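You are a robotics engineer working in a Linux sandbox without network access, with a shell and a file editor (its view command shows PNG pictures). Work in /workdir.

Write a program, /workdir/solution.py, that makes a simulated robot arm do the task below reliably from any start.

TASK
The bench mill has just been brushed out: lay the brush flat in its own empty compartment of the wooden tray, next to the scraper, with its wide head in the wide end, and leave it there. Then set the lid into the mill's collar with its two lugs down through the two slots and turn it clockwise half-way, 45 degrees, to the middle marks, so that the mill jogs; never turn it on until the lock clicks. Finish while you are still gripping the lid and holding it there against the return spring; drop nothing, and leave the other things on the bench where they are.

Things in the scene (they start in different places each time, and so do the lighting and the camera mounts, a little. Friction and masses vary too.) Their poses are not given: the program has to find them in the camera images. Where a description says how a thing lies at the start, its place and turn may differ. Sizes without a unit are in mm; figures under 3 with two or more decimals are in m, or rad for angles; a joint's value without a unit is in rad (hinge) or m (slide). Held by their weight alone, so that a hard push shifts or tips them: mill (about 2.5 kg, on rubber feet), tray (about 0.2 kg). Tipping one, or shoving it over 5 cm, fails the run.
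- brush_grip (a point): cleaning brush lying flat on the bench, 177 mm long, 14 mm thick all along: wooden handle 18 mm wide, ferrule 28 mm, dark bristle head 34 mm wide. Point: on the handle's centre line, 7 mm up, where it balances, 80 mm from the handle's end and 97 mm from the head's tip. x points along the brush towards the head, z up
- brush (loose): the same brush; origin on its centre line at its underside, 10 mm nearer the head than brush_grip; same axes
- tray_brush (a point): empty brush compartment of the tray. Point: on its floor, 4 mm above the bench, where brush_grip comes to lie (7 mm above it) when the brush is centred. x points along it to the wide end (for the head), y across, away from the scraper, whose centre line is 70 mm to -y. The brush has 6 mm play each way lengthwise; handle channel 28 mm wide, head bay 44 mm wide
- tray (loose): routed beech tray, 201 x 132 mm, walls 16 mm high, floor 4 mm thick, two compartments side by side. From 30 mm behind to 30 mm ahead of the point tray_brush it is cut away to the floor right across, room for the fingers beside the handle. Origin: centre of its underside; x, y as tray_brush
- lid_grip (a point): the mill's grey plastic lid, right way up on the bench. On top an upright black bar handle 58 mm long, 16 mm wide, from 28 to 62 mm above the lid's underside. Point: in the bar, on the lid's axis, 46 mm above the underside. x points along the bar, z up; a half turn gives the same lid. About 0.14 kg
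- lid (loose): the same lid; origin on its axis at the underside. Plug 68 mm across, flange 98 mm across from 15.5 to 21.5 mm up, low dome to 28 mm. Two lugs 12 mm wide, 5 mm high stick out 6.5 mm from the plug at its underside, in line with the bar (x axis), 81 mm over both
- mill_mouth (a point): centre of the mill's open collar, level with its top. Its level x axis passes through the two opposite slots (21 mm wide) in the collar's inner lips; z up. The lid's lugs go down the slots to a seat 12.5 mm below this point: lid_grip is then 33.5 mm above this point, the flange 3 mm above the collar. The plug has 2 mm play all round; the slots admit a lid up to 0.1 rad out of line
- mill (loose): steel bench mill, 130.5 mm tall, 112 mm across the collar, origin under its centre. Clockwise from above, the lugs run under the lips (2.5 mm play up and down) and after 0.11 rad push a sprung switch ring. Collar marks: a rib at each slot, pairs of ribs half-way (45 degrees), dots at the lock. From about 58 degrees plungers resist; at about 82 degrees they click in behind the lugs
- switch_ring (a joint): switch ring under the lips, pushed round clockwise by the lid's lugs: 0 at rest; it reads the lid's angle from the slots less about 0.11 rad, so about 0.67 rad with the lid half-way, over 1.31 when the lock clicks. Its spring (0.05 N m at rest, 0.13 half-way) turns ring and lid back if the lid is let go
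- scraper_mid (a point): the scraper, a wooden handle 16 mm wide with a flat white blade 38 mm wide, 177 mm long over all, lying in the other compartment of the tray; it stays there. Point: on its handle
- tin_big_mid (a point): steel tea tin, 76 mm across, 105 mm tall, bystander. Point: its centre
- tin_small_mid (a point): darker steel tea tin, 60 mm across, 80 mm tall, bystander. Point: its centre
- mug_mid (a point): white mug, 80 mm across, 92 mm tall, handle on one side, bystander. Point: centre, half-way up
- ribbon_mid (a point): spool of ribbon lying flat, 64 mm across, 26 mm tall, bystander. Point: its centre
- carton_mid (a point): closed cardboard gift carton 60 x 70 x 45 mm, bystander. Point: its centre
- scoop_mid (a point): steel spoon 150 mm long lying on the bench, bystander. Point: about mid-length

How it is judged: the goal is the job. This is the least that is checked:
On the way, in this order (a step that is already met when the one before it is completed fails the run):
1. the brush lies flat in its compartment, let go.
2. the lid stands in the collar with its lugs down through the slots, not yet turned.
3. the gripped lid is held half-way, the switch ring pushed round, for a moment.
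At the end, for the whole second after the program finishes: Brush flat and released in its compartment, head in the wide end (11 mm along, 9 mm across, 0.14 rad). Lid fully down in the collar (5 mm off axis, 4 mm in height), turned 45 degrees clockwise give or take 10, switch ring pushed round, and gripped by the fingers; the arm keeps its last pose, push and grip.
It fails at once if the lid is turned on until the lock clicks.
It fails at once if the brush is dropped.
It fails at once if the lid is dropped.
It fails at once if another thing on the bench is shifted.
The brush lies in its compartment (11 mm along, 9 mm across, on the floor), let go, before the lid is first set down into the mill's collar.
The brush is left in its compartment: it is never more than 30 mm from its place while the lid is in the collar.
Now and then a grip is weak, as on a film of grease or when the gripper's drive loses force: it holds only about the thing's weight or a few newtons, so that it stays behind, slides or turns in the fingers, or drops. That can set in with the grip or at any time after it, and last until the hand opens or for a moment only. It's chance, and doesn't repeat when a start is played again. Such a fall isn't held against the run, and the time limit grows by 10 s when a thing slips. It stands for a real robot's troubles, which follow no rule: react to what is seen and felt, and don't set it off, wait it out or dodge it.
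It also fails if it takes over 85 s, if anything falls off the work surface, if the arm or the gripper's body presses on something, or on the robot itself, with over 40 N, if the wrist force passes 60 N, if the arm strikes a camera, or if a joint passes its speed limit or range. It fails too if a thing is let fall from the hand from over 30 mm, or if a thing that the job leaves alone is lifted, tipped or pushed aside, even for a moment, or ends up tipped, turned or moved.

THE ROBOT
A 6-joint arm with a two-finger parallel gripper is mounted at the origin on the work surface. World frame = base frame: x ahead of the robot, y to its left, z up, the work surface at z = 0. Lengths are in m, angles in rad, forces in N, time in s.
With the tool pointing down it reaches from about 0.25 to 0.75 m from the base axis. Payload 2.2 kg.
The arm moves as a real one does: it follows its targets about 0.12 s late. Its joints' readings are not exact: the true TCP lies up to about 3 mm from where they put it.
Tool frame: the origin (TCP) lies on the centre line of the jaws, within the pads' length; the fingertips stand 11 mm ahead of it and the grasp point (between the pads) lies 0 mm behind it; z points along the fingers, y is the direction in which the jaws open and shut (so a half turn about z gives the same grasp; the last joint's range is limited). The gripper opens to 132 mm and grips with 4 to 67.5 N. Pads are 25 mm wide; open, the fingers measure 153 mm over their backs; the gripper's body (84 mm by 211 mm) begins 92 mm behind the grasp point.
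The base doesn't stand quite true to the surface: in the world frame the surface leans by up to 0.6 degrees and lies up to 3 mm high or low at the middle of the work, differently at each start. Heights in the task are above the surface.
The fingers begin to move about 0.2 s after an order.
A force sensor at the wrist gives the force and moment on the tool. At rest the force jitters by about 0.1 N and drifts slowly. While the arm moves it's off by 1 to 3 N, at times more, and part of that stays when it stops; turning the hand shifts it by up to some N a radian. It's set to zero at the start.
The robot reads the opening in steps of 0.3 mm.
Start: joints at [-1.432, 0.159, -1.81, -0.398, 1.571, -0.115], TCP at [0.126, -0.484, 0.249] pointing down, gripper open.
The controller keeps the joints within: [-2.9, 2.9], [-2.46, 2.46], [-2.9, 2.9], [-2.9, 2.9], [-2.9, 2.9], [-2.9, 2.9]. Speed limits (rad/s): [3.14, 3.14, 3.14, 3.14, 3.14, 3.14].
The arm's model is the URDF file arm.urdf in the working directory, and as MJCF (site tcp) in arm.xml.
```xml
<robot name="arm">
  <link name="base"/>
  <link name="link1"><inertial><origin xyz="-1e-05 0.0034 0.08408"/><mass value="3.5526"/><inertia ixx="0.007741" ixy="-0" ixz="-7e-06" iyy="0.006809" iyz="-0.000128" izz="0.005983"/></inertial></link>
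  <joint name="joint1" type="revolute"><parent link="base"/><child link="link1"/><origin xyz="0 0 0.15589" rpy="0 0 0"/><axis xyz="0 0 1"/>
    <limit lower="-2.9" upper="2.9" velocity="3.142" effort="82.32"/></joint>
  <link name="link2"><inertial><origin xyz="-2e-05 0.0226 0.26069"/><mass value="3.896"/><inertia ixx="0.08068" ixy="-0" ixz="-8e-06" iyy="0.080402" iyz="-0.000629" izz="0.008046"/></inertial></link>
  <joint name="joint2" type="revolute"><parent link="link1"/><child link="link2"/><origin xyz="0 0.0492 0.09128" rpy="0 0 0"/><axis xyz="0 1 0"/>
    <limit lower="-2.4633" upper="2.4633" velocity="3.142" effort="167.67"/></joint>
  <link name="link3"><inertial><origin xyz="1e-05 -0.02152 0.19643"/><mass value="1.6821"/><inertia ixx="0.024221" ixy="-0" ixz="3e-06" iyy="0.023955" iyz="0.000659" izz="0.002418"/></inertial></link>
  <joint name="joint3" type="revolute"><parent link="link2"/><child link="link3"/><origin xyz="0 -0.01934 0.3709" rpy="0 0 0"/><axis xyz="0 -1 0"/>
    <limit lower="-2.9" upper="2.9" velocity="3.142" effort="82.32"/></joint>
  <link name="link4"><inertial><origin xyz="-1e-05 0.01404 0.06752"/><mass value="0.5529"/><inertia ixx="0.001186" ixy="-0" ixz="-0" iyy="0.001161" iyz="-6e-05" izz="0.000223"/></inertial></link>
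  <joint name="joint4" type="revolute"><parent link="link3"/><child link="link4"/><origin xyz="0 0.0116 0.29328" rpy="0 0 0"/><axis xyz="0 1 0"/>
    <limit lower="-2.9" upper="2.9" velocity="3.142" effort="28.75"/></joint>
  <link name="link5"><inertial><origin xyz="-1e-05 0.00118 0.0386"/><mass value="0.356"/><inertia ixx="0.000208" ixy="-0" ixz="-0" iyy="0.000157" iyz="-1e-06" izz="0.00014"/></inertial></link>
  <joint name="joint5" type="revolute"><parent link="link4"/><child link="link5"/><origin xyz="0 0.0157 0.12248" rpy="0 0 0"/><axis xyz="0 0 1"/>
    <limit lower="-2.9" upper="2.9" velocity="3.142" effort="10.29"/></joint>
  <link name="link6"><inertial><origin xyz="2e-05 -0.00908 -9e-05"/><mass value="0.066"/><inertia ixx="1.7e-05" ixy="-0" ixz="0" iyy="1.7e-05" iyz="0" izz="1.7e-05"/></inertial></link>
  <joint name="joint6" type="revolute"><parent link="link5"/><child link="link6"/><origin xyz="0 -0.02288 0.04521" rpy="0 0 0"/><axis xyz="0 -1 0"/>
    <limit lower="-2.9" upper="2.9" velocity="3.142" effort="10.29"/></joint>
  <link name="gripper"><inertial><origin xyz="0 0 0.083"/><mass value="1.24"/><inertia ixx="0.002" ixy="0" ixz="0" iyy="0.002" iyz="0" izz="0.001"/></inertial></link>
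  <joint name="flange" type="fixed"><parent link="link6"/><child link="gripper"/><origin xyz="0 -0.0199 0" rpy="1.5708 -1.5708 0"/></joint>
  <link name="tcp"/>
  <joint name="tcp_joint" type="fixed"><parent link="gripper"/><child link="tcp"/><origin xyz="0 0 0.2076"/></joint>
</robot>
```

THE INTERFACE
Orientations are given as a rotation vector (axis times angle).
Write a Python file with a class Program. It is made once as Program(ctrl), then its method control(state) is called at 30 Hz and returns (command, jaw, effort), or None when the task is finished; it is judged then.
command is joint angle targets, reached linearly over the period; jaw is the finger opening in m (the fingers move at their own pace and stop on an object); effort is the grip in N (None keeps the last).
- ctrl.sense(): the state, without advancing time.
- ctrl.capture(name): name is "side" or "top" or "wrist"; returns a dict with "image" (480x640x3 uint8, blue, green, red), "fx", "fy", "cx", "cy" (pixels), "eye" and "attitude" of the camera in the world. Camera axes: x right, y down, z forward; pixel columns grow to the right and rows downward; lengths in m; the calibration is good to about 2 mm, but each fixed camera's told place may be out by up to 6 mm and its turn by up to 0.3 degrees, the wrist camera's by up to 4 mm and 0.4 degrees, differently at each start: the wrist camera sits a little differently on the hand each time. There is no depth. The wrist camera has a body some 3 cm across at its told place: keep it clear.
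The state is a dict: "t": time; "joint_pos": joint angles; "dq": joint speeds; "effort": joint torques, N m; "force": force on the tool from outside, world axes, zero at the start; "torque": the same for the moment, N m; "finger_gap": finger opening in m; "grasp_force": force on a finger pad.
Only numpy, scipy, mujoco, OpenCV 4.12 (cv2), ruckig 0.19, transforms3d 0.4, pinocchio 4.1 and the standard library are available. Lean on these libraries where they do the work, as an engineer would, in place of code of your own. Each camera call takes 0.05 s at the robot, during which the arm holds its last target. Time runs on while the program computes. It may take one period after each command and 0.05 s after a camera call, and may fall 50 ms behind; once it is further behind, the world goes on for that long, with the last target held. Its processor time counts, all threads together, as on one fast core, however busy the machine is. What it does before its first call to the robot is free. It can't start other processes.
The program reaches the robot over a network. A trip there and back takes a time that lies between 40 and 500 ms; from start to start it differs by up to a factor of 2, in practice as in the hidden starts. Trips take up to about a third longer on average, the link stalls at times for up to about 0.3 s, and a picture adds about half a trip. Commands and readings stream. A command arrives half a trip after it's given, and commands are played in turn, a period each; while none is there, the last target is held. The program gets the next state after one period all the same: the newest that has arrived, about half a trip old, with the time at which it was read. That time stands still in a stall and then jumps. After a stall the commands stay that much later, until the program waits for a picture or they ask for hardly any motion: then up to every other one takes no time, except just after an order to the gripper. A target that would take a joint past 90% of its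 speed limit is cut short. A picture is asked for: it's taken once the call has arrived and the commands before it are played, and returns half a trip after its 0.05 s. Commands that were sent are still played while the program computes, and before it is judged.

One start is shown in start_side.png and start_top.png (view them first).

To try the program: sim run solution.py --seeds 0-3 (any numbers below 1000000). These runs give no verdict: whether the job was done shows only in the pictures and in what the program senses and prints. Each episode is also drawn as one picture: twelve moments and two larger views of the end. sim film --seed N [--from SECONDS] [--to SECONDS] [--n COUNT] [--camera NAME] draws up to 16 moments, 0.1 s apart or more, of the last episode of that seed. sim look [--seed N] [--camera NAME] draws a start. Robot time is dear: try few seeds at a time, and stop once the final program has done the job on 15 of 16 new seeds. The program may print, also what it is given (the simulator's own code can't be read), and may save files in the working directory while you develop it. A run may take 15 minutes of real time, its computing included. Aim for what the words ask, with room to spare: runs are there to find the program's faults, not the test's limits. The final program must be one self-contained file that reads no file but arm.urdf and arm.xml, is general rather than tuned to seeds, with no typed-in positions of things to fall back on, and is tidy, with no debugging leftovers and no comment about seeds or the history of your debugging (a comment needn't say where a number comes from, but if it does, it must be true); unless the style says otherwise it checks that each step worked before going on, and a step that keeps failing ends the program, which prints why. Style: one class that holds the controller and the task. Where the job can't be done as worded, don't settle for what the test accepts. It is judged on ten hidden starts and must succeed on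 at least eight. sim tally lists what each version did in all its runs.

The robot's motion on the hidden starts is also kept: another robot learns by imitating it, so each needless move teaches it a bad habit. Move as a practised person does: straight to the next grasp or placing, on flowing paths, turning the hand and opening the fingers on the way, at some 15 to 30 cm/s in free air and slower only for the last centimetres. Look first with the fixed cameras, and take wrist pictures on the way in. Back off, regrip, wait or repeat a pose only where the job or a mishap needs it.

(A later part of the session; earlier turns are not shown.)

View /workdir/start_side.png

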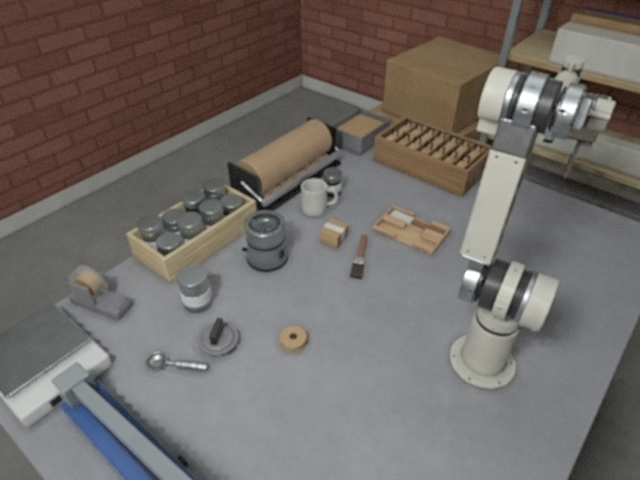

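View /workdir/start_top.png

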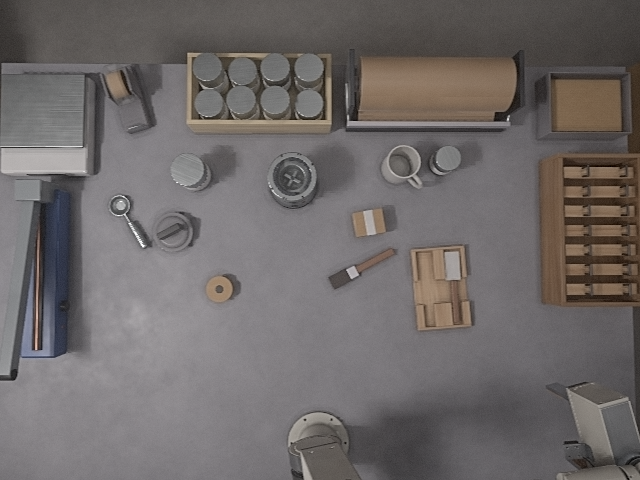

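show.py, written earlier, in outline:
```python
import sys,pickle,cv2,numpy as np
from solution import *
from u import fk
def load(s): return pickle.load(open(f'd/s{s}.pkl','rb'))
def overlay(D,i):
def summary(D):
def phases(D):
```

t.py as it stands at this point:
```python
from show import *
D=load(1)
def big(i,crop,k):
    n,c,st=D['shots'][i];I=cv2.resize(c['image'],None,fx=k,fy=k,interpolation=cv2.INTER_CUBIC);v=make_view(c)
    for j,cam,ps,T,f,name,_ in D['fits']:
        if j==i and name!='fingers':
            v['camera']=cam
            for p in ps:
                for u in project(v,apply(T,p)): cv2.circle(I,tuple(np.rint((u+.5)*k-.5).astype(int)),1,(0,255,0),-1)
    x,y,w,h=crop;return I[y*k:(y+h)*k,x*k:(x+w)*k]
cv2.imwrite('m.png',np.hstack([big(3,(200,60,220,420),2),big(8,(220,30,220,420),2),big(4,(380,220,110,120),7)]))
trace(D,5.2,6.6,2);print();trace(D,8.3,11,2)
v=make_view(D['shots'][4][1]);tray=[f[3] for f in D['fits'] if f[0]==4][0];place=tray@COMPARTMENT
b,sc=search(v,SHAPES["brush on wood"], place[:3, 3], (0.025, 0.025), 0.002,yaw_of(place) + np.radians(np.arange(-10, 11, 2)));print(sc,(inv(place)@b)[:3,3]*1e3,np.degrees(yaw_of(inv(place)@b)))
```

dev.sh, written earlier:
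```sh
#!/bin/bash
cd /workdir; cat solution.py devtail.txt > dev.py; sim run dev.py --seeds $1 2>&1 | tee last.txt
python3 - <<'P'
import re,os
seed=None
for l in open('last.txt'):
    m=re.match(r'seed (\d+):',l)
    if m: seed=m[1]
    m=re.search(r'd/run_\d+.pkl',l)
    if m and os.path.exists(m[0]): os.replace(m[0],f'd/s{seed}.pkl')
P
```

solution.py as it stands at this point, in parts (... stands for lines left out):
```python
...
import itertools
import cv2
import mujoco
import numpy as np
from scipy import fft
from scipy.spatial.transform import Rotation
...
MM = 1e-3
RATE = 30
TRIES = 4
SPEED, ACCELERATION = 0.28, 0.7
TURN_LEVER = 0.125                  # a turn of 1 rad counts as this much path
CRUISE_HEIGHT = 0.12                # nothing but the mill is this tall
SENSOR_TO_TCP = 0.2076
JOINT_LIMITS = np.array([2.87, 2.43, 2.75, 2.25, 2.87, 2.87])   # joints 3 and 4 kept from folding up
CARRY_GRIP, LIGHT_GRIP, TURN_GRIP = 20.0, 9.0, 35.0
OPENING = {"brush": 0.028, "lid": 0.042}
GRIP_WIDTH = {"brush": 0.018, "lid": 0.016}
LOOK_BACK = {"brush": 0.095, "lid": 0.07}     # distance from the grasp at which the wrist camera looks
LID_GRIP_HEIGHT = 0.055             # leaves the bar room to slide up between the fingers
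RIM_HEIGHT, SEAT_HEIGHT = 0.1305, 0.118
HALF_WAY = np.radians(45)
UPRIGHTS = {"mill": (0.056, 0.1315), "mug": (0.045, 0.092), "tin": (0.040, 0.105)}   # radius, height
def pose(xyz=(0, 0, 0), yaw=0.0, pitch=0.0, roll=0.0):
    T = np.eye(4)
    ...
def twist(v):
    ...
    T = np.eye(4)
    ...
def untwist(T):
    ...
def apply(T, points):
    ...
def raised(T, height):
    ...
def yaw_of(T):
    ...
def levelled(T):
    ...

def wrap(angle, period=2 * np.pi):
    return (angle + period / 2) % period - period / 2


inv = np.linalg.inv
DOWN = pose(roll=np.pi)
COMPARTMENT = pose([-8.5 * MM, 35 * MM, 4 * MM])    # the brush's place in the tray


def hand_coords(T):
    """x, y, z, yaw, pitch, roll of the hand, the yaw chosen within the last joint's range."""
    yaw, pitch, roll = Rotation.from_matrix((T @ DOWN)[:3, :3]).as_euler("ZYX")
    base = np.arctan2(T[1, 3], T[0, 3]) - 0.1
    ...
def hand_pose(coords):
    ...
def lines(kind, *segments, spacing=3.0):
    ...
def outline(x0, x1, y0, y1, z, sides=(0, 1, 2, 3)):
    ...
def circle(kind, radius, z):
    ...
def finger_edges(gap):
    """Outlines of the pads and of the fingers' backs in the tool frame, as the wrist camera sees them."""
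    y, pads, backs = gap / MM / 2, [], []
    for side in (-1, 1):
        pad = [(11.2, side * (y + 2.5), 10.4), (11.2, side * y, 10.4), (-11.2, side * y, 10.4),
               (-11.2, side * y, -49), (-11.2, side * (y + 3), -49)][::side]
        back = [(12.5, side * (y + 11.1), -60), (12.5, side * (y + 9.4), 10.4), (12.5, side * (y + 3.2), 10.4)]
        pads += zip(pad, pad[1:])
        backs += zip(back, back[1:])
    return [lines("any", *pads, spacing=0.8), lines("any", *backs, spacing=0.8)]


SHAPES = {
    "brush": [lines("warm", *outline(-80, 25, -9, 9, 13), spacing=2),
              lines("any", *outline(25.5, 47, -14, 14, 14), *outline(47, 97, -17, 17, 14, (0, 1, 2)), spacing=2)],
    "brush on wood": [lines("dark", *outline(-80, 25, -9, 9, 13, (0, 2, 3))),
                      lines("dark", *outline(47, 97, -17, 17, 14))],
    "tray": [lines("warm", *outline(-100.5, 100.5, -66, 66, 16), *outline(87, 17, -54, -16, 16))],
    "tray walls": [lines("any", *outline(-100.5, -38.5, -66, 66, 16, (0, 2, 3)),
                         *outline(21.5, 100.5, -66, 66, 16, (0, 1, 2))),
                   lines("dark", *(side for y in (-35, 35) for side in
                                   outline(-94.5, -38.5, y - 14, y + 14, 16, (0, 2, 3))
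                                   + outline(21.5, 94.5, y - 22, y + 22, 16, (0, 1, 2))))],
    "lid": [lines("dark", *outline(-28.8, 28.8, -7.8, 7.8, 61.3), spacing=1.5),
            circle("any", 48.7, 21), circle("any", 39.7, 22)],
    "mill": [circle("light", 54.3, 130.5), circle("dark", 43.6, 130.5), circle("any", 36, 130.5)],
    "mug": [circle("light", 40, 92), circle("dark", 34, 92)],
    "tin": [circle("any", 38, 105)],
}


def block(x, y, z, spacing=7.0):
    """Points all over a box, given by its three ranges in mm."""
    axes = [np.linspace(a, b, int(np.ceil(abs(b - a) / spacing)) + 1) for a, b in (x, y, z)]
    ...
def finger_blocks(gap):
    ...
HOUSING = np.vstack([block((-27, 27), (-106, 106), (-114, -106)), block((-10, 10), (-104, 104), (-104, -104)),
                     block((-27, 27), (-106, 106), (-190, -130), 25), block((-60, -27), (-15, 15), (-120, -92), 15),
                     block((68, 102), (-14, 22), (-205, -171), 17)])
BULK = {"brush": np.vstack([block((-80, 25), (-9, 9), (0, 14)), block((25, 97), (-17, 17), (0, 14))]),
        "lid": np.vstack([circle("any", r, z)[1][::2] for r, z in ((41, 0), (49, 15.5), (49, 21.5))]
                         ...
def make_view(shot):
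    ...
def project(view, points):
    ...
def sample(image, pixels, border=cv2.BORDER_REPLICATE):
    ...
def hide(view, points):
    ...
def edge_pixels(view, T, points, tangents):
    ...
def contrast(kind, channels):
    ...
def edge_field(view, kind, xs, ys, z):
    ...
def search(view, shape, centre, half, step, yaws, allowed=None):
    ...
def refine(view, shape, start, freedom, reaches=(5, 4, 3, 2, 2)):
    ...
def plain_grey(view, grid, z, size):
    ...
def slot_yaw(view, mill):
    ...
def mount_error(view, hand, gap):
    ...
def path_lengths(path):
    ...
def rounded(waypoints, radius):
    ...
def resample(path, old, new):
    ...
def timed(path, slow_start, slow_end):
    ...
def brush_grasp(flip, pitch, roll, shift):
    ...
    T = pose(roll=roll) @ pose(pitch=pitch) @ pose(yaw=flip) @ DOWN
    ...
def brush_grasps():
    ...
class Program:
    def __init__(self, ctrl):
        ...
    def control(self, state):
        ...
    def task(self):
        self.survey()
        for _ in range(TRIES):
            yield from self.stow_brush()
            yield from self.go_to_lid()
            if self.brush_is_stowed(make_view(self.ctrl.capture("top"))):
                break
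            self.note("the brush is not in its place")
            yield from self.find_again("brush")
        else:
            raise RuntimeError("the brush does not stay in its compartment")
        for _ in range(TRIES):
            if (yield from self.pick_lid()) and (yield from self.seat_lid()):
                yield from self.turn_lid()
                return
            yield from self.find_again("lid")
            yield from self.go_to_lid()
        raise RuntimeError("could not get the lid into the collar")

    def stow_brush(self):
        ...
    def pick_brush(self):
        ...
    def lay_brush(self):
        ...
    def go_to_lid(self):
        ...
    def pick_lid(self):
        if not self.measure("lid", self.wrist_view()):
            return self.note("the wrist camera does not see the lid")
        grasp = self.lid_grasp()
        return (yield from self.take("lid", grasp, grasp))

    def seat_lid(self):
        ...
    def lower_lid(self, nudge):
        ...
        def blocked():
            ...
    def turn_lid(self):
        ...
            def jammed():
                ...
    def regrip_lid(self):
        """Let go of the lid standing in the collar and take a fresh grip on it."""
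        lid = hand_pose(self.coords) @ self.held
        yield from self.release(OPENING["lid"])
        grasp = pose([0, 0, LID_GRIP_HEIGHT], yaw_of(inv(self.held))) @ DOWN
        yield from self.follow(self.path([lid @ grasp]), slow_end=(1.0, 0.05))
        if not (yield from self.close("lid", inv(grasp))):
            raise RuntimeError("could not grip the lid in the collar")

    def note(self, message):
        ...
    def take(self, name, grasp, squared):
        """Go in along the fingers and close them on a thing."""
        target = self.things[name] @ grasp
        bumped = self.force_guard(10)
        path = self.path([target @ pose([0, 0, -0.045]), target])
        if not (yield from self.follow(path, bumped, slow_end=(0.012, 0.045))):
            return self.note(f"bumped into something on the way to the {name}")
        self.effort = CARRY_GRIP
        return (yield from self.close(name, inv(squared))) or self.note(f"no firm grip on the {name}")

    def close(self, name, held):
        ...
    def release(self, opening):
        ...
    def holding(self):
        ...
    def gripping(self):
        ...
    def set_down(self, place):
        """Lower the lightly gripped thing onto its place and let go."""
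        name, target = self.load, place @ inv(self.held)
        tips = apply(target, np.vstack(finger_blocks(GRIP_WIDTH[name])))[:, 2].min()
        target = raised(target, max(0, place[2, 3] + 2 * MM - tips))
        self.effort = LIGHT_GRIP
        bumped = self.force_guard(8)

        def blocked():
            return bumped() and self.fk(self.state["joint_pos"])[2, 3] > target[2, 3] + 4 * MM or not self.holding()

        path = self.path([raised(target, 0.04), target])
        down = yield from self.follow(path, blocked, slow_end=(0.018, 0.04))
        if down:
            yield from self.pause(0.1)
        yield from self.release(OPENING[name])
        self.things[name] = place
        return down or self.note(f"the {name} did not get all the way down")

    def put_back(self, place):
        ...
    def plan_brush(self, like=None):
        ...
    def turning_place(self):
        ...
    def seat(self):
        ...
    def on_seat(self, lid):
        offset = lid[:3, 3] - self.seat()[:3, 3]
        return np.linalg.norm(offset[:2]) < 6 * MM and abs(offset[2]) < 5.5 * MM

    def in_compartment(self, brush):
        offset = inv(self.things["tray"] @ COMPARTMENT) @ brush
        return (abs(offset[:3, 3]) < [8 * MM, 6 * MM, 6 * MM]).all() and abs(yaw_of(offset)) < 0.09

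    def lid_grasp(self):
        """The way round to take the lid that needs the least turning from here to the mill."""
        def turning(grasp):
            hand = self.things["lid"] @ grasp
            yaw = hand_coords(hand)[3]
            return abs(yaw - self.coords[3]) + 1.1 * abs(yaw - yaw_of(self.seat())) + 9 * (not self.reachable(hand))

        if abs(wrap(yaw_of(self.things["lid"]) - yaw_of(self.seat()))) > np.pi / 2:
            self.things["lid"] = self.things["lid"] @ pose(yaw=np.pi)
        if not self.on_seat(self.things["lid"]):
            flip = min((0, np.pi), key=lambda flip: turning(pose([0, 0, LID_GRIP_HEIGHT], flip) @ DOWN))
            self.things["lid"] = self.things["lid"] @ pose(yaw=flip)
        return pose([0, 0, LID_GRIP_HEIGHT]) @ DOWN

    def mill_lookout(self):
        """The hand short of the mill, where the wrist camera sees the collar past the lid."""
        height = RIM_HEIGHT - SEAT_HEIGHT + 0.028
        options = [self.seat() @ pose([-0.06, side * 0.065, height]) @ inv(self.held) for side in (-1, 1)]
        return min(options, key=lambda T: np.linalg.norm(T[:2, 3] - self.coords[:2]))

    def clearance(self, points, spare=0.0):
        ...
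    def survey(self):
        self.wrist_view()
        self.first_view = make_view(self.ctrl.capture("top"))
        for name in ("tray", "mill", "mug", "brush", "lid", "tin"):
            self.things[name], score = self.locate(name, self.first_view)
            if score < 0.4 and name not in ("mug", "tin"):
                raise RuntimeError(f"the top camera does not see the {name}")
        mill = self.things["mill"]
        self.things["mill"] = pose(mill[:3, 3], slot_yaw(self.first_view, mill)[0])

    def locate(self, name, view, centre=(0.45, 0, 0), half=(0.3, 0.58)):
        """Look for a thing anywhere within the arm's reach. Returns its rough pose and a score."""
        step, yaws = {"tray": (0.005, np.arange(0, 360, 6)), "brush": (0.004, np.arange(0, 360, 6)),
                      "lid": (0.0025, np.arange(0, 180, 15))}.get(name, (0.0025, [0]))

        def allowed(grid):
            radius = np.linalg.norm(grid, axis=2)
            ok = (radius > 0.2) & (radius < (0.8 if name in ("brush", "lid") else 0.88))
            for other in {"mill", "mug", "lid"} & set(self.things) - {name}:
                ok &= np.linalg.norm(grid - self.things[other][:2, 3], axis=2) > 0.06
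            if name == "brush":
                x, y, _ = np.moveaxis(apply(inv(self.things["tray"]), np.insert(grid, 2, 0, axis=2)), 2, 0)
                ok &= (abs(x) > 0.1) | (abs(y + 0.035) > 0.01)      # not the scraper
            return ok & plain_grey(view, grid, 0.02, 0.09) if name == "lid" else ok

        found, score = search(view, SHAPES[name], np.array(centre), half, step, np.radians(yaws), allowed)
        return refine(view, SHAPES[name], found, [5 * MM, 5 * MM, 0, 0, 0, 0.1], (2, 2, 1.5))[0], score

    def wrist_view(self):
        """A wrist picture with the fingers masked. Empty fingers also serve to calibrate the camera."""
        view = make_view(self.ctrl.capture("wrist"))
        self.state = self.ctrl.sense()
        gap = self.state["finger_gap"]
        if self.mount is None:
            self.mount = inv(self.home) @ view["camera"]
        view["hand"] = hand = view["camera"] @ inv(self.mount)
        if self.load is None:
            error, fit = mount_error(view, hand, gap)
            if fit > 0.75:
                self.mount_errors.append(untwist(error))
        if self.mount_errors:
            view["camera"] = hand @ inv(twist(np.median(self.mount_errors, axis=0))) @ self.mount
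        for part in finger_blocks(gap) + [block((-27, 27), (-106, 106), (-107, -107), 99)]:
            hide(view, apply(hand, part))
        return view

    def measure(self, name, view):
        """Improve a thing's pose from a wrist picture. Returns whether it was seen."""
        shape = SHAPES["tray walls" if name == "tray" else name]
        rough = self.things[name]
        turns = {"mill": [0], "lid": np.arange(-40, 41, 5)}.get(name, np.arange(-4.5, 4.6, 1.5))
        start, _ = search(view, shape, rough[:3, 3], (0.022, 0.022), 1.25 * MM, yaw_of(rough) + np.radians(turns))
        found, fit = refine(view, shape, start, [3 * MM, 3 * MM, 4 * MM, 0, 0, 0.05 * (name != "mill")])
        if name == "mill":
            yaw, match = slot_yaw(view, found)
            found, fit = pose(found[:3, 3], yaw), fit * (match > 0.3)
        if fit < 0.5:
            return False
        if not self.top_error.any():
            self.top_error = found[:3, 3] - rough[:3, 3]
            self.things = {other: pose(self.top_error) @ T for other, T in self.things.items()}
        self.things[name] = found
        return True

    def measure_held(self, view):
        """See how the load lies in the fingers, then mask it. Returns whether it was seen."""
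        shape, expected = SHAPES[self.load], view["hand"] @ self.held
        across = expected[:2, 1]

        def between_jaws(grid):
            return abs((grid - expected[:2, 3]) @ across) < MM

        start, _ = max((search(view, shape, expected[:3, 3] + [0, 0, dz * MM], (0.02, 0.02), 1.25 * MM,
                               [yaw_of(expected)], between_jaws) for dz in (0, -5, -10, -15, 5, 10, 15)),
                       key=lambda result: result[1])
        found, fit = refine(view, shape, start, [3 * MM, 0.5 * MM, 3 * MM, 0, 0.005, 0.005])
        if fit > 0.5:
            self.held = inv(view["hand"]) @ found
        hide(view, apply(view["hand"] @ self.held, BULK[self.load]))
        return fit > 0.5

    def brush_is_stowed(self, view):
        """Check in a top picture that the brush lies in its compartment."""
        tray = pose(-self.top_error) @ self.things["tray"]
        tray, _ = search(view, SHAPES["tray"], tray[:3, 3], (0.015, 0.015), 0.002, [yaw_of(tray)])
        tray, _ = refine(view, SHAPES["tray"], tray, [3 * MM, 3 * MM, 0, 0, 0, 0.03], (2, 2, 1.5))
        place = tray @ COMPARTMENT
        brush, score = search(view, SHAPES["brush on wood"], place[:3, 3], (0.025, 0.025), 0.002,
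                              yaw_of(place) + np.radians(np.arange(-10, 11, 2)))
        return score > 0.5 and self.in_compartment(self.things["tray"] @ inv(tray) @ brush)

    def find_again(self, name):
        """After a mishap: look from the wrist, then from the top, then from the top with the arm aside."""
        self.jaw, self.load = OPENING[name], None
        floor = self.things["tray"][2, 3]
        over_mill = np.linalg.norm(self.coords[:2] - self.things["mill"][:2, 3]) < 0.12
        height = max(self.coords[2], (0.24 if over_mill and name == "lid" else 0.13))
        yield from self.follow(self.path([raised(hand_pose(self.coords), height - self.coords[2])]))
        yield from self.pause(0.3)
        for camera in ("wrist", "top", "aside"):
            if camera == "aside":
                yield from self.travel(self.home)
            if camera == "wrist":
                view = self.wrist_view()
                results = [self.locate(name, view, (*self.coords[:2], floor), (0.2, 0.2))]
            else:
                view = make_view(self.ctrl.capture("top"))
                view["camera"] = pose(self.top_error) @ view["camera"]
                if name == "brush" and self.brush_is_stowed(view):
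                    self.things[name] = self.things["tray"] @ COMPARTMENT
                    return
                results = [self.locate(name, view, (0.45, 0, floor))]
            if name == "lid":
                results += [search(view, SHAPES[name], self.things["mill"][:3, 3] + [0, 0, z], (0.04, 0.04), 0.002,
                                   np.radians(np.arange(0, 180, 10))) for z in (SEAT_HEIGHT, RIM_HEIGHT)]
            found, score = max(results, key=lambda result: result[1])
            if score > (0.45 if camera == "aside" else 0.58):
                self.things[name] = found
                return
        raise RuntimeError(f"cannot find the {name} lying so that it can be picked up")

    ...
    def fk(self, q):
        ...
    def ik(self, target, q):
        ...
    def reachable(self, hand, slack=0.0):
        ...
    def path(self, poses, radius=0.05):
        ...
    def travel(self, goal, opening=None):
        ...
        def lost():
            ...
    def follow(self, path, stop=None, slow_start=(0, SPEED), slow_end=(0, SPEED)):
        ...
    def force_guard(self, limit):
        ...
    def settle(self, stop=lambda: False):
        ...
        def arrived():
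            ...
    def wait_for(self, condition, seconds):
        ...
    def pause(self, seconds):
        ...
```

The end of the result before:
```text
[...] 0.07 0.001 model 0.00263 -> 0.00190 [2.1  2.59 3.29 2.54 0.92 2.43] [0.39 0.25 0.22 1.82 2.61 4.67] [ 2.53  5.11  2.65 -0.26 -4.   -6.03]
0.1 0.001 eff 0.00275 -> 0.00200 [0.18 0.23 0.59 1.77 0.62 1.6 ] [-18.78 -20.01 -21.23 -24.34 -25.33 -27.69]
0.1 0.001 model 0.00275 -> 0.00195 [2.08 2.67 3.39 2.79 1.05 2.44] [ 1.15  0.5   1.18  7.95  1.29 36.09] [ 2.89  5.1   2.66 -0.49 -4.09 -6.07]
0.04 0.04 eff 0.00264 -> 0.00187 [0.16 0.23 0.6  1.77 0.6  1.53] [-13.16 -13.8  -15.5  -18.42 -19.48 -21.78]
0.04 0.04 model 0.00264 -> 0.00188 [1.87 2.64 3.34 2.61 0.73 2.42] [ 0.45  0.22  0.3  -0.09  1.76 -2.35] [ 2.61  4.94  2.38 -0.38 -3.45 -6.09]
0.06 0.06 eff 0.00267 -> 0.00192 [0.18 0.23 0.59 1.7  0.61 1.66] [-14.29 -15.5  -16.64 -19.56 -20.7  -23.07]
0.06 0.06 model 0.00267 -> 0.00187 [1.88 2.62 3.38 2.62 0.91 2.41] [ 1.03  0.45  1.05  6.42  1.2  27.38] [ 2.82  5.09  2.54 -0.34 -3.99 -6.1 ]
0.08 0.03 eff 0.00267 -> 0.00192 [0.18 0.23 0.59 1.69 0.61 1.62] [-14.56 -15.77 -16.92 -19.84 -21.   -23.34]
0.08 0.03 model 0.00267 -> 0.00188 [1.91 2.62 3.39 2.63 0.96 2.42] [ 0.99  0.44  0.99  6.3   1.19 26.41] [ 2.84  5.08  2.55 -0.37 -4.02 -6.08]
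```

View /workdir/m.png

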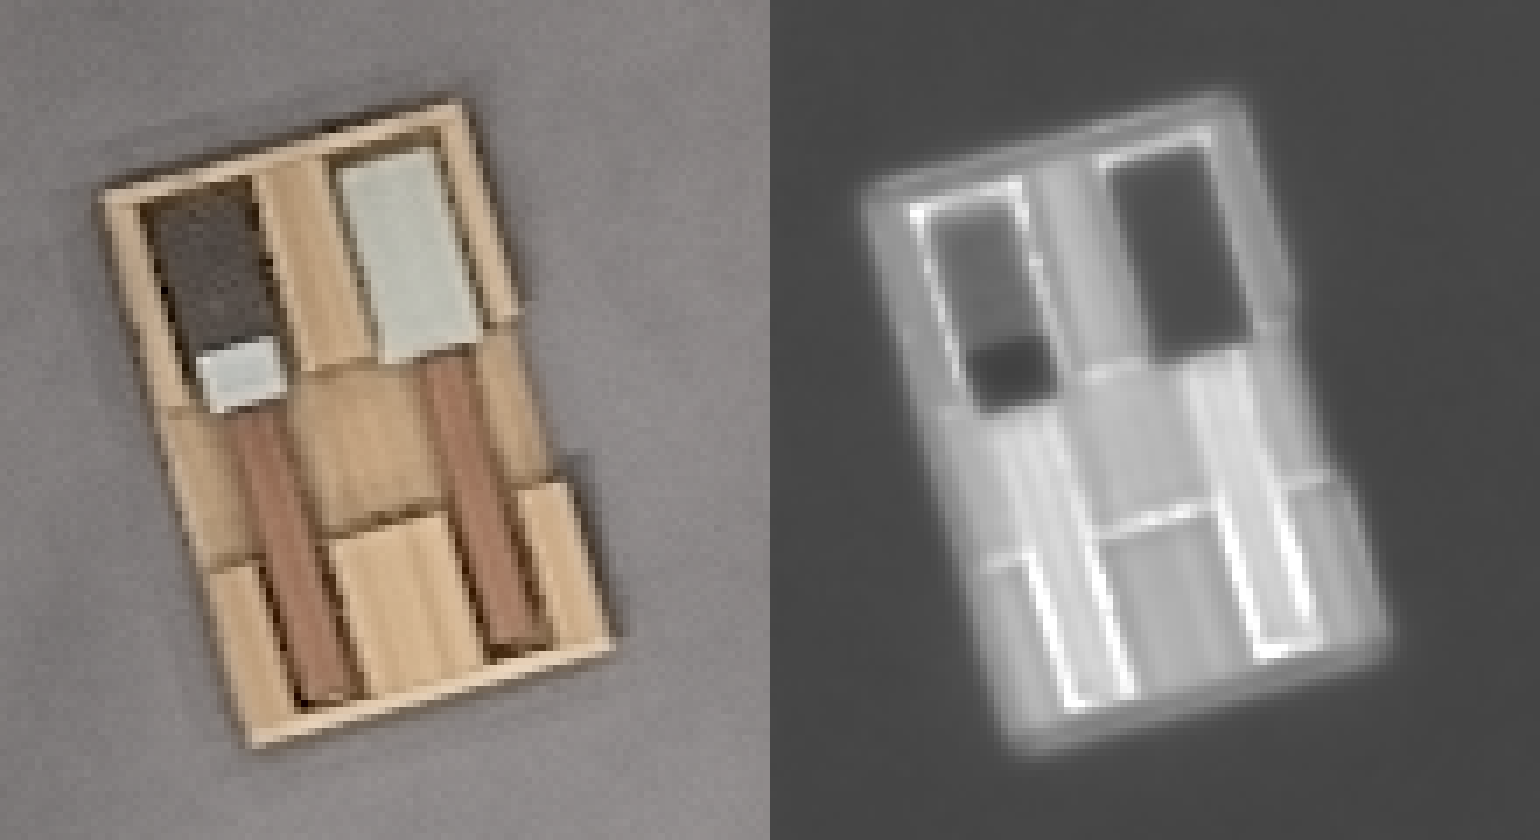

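```bash
cd /workdir; python3 - <<'E'
s=open('solution.py').read()
def rep(a,b,n=1):
    global s
    assert s.count(a)>=1,a
    s=s.replace(a,b)
rep('''    "brush on wood": [lines("dark", *outline(-80, 25, -9, 9, 13, (0, 2, 3))),
                      lines("dark", *outline(47, 97, -17, 17, 14))],
''','''    "brush in tray": [lines("dark", *outline(-28, 22, -9, 9, 13, (0, 2))),
                      lines("any", *outline(25.5, 47, -14, 14, 14), spacing=2)],
''')
rep('''    "tray walls": [''','''    "mug": [circle("light", 40, 92), circle("dark", 34, 92)],
    "tin": [circle("any", 38, 105)],
}
# Colour is blurred in the pictures: it serves to find a thing, sharper edges to measure it.
FINE_SHAPES = {
    **SHAPES,
    "brush": [lines("any", *outline(-80, 25, -9, 9, 13), spacing=2), SHAPES["brush"][1]],
    "tray": [''')
a=s.index('    "lid": [lines("dark"');b=s.index('    "mug": [circle',a)
lm=s[a:b];c=s.index('}',b);s=s[:a]+s[c:]
s=s.replace('    "mug": [circle',lm+'    "mug": [circle')
import re
s=re.sub(r'(    "tray": \[lines\("any".*?)\n}',lambda m:m[1].replace('\n      ','\n')+'\n}',s,flags=re.S,count=1)
rep('refine(view, SHAPES[name], found, [5 * MM','refine(view, FINE_SHAPES[name], found, [5 * MM')
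rep('''        shape = SHAPES["tray walls" if name == "tray" else name]
        rough = self.things[name]''','''        shape, rough = FINE_SHAPES[name], self.things[name]''')
rep('''{"mill": [0], "lid": np.arange(-40, 41, 5)}.get(name, np.arange(-4.5, 4.6, 1.5))''','''{"mill": [0], "lid": np.arange(-40, 41, 5), "brush": np.arange(-9, 9.1, 1.5), "tray": [-2, 0, 2]}[name]''')
rep('shape, expected = SHAPES[self.load]','shape, expected = FINE_SHAPES[self.load]')
rep('(0.02, 0.02), 1.25 * MM,\n                               [yaw_of(expected)], between_jaws) for dz in (0, -5, -10, -15, 5, 10, 15))','(0.02, 0.02), 1.5 * MM,\n                               [yaw_of(expected)], between_jaws) for dz in slides)')
rep('''        across = expected[:2, 1]
''','''        across = expected[:2, 1]
        slides = (0, -4, -8) if self.load == "brush" else (0, -5, -10, -15, 5, 10, 15)
''')
rep('''        tray, _ = search(view, SHAPES["tray"], tray[:3, 3], (0.015, 0.015), 0.002, [yaw_of(tray)])
        tray, _ = refine(view, SHAPES["tray"],''','''        tray, _ = search(view, FINE_SHAPES["tray"], tray[:3, 3], (0.015, 0.015), 0.002, [yaw_of(tray)])
        tray, _ = refine(view, FINE_SHAPES["tray"],''')
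rep('SHAPES["brush on wood"]','SHAPES["brush in tray"]')
rep('''                view = make_view(self.ctrl.capture("top"))
                view["camera"] = pose(self.top_error) @ view["camera"]
''','''                view = self.top_view()
''')
rep('self.brush_is_stowed(make_view(self.ctrl.capture("top")))','self.brush_is_stowed(self.top_view())')
rep('self.first_view = make_view(self.ctrl.capture("top"))','self.first_view = self.top_view()')
rep('tray = pose(-self.top_error) @ self.things["tray"]','tray = self.things["tray"]')
rep('''    def wrist_view(self):''','''    def top_view(self):
        view = make_view(self.ctrl.capture("top"))
        view["camera"] = pose(self.top_error) @ view["camera"]
        return view

    def wrist_view(self):''')
a=s.index('    def lid_grasp(self)');b=s.index('    def mill_lookout')
s=s[:a]+'''    def lid_grasp(self):
        """The way round to take the lid that needs the least turning from here to the seat."""
        def turning(grasp):
            hand = self.things["lid"] @ grasp
            yaw = hand_coords(hand)[3]
            to_come = abs(yaw - yaw_of(self.seat())) * (9 if self.on_seat(self.things["lid"]) else 1.1)
            return abs(yaw - self.coords[3]) + to_come + 9 * (not self.reachable(hand))

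        return min((pose(yaw=flip) @ LID_GRASP for flip in (0, np.pi)), key=turning)

'''+s[b:]
rep('''COMPARTMENT =''','''LID_GRASP = raised(DOWN, LID_GRIP_HEIGHT)
COMPARTMENT =''')
rep('''        grasp = self.lid_grasp()
        return (yield from self.take("lid", grasp, grasp))''','''        return (yield from self.take("lid", self.lid_grasp(), LID_GRASP))''')
rep('''        grasp = pose([0, 0, LID_GRIP_HEIGHT], yaw_of(inv(self.held))) @ DOWN
        yield from self.follow(self.path([lid @ grasp]), slow_end=(1.0, 0.05))
        if not (yield from self.close("lid", inv(grasp))):''','''        yield from self.follow(self.path([lid @ LID_GRASP]), slow_end=(1.0, 0.05))
        if not (yield from self.close("lid", inv(LID_GRASP))):''')
rep('''self.path([target @ pose([0, 0, -0.045]), target])
        if not (yield from self.follow(path, bumped, slow_end=(0.012, 0.045))):''','''self.path([target @ pose([0, 0, 0.025 - LOOK_BACK[name]]), target])
        if not (yield from self.follow(path, bumped, slow_end=(0.02, 0.05))):''')
rep('self.path([raised(target, 0.04), target])','self.path([raised(target, 0.05), target])')
open('solution.py','w').write(s)
s=open('devtail.txt').read()
s=s.replace("in SHAPES.items() if v","in FINE_SHAPES.items() if v").replace("_ref = refine","_se = search\nSEARCH = []\ndef search(view, shape, *a, **k):\n    T, f = _se(view, shape, *a, **k); SEARCH.append((len(PROG.ctrl.shots) - 1, next(k for k, v in [*SHAPES.items(), *FINE_SHAPES.items()] if v is shape), T, f)); return T, f\n_ref = refine").replace("fits=FITS,","fits=FITS, search=SEARCH,")
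open('devtail.txt','w').write(s)
E
sed -n '/^SHAPES/,/^def block/p' solution.py
cat > t.py <<'E'
from show import *
import solution as S
D=load(1)
class C:
    def sense(s): return D['shots'][0][2]
S.brush_grasps=lambda:[]
P=Program(C());P.things=dict(D['things']);P.top_error=D['top']
se=S.search
def sp(v,sh,*a,**k):
    T,f=se(v,sh,*a,**k);print('     s',T[:3,3]*1e3,round(np.degrees(yaw_of(T)),1),round(f,2));return T,f
S.search=sp
for i in (1,4,7,10):
    v=make_view(D['shots'][i][1]);v['camera']=pose(D['top'])@v['camera'];print(i,P.brush_is_stowed(v))
for i in (2,8):
    f=[f for f in D['fits'] if f[0]==i][-1];v=make_view(D['shots'][i][1]);v['camera']=f[1];P.things['brush']=f[3];print(P.measure('brush',v),P.things['brush'][:3,3]*1e3,np.degrees(yaw_of(P.things['brush'])))
E
python3 t.py
```

```text
SHAPES = {
    "brush": [lines("warm", *outline(-80, 25, -9, 9, 13), spacing=2),
              lines("any", *outline(25.5, 47, -14, 14, 14), *outline(47, 97, -17, 17, 14, (0, 1, 2)), spacing=2)],
    "brush in tray": [lines("dark", *outline(-28, 22, -9, 9, 13, (0, 2))),
                      lines("any", *outline(25.5, 47, -14, 14, 14), spacing=2)],
    "tray": [lines("warm", *outline(-100.5, 100.5, -66, 66, 16), *outline(87, 17, -54, -16, 16))],
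    "lid": [lines("dark", *outline(-28.8, 28.8, -7.8, 7.8, 61.3), spacing=1.5),
            circle("any", 48.7, 21), circle("any", 39.7, 22)],
    "mill": [circle("light", 54.3, 130.5), circle("dark", 43.6, 130.5), circle("any", 36, 130.5)],
    "mug": [circle("light", 40, 92), circle("dark", 34, 92)],
    "tin": [circle("any", 38, 105)],
}
# Colour is blurred in the pictures: it serves to find a thing, sharper edges to measure it.
FINE_SHAPES = {
    **SHAPES,
    "brush": [lines("any", *outline(-80, 25, -9, 9, 13), spacing=2), SHAPES["brush"][1]],
    "tray": [lines("any", *outline(-100.5, -38.5, -66, 66, 16, (0, 2, 3)),
                   *outline(21.5, 100.5, -66, 66, 16, (0, 1, 2))),
             lines("dark", *(side for y in (-35, 35) for side in
                             outline(-94.5, -38.5, y - 14, y + 14, 16, (0, 2, 3))
                             + outline(21.5, 94.5, y - 22, y + 22, 16, (0, 1, 2))))],
}


def block(x, y, z, spacing=7.0):
     s [ 407.3 -280.6   -1.6] 14.1 0.85
     s [ 367.3 -239.8    2.4] 17.6 0.26
1 False
     s [ 409.3 -280.6   -1.6] 14.1 0.89
     s [ 393.1 -255.3    2.4] 23.5 0.61
4 False
     s [ 409.3 -280.6   -1.6] 14.1 0.88
     s [ 393.1 -255.5    2.4] 23.7 0.57
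7 False
     s [ 409.3 -278.6   -1.6] 14.1 0.93
     s [ 393.4 -255.1    2.4] 24.0 0.56
10 False
     s [539.6 -60.4  -1.1] 148.5 0.73
True [540.3 -58.6  -3.4] 149.8736223291252
     s [ 388.2 -250.4    2.2] 16.6 0.73
True [ 388.1 -250.5   -1.1] 15.964691817171115
```

```bash
cd /workdir; python3 - <<'E'
s=open('solution.py').read()
def rep(a,b,n=1):
    global s
    assert s.count(a)>=1,a
    s=s.replace(a,b)
rep('''    "brush": [lines("any", *outline(-80, 25, -9, 9, 13), spacing=2), SHAPES["brush"][1]],''','''    "brush": [lines("any", *outline(-80, 25, -9, 9, 13, (0, 2)), spacing=2),
              lines("warm", *outline(-80, 25, -8, 8, 13, (3,)), spacing=0.8), SHAPES["brush"][1]],''')
rep('''                      lines("any", *outline(25.5, 47, -14, 14, 14), spacing=2)],
    "tray"''','''                      lines("any", *outline(25.5, 47, -14, 14, 14), spacing=2),
                      lines("any", *outline(-80, -28, -9, 9, 13, (0, 2)), *outline(47, 97, -17, 17, 13, (0, 2)))],
    "tray"''')
open('solution.py','w').write(s)
E
python3 t.py;  ./dev.sh 4; python3 show.py 4
```

View /workdir/m.png

```text
     s [ 407.3 -280.6   -1.6] 14.1 0.85
     s [ 395.3 -251.8    2.4] 15.6 0.37
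1 False
     s [ 409.3 -280.6   -1.6] 14.1 0.89
     s [ 393.1 -255.3    2.4] 23.5 0.58
4 False
     s [ 409.3 -280.6   -1.6] 14.1 0.88
     s [ 391.1 -251.5    2.4] 17.7 0.58
7 True
     s [ 409.3 -278.6   -1.6] 14.1 0.93
     s [ 389.4 -237.1    2.4] 4.0 0.56
10 False
     s [539.6 -60.4  -1.1] 150.0 0.77
True [540.1 -58.5  -4.7] 149.90184022997835
     s [ 384.4 -250.4    2.2] 12.1 0.62
True [ 385.6 -250.3    4.9] 11.819770559413728
seed 4: ran (28.59 s, 0.27 s of it while the program computed)
  peaks (forces smoothed over 0.04 s; joint_speed as a share of its limit): {'wrist_N': 36.73, 'joint_speed': 0.39}
  printed:
    27.0 s: holding the lid half-way against 0.13 N m
    d/run_4503032.pkl
seed 4 drawn, picture: /workdir/pics/film_8_4.png
1 run
mount [array([ 0.7, -0.6,  1.8]), array([ 1. , -0.9,  1.9]), array([ 0.9, -0.8,  2.2])] top [ 1.1 -3.9  0.3]
   2 brush [470.9  84.5   0.3] [154.3   0.   -0. ] fit 0.87
   3 brush [ 483.7 -307.    90.7] [-14.4   0.   -0. ] fit 0.60
   3 tray [ 492.7 -344.8    2. ] [-14.   0.  -0.] fit 0.96
   4 tray [ 489.  -345.8    2. ] [-14.6   0.    0. ] fit 1.00
   5 lid [487.6 313.   -2. ] [37.9 -0.   0. ] fit 0.87
   6 lid [483.5 237.  161.8] [-6.6  0.3  0. ] fit 0.93
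   6 mill [536.4 163.2   1.9] [-7.5  0.  -0. ] fit 0.85
   7 lid [538.9 163.  121.2] [-7.1 -0.   0. ] fit 0.54
  0.00 stow_brush/pick_brush/travel/follow cpu 1.00 gap 132.4 gf 0.0 
  3.97 stow_brush/pick_brush/take/follow cpu 0.26 gap 28.1 gf 0.0 
  5.78 stow_brush/pick_brush/take/close/wait_for cpu 0.00 gap 28.1 gf 0.0 [ 0.  -0.  18.4]
  6.29 stow_brush/lay_brush/travel/follow cpu 0.02 gap 18.8 gf 19.4 [ 0.  -0.  18.4]
  9.44 stow_brush/lay_brush/set_down/follow cpu 0.14 gap 18.8 gf 19.2 [ 8.2  0.1 15.6]
  11.02 stow_brush/lay_brush/set_down/pause cpu 0.00 gap 19.1 gf 8.6 [ 8.2  0.1 15.6]
  11.11 stow_brush/lay_brush/set_down/release/wait_for cpu 0.00 gap 19.1 gf 8.6 
  11.62 go_to_lid/travel/follow cpu 0.04 gap 25.3 gf 0.0 
  15.76 pick_lid/take/follow cpu 0.26 gap 42.1 gf 0.0 
  17.72 pick_lid/take/close/wait_for cpu 0.00 gap 42.1 gf 0.0 [ 0. -0. 55.]
  18.32 seat_lid/travel/follow cpu 0.02 gap 16.0 gf 20.0 [ 0. -0. 55.]
  19.87 seat_lid/pause cpu 0.00 gap 16.0 gf 20.0 [ 0. -0. 55.]
  19.96 seat_lid/lower_lid/follow cpu 0.15 gap 16.0 gf 20.0 [-0.8 -0.2 52.9]
  22.34 seat_lid/lower_lid/settle/wait_for cpu 0.00 gap 16.0 gf 9.0 [-0.8 -0.2 52.9]
  22.67 seat_lid/regrip_lid/release/wait_for cpu 0.10 gap 16.0 gf 9.0 
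  23.66 seat_lid/regrip_lid/follow cpu 0.00 gap 39.0 gf 0.0 
  24.02 seat_lid/regrip_lid/close/wait_for cpu 0.00 gap 42.1 gf 0.0 [ 0. -0. 55.]
  24.63 turn_lid/follow cpu 0.01 gap 16.0 gf 9.0 [ 0. -0. 55.]
  25.88 turn_lid/settle/wait_for cpu 0.00 gap 15.7 gf 35.0 [ 0. -0. 55.]
  26.73 turn_lid/pause cpu 0.00 gap 15.7 gf 35.0 [ 0. -0. 55.]
  27.00  cpu 0.00 gap 15.7 gf 35.0 [ 0. -0. 55.]
```

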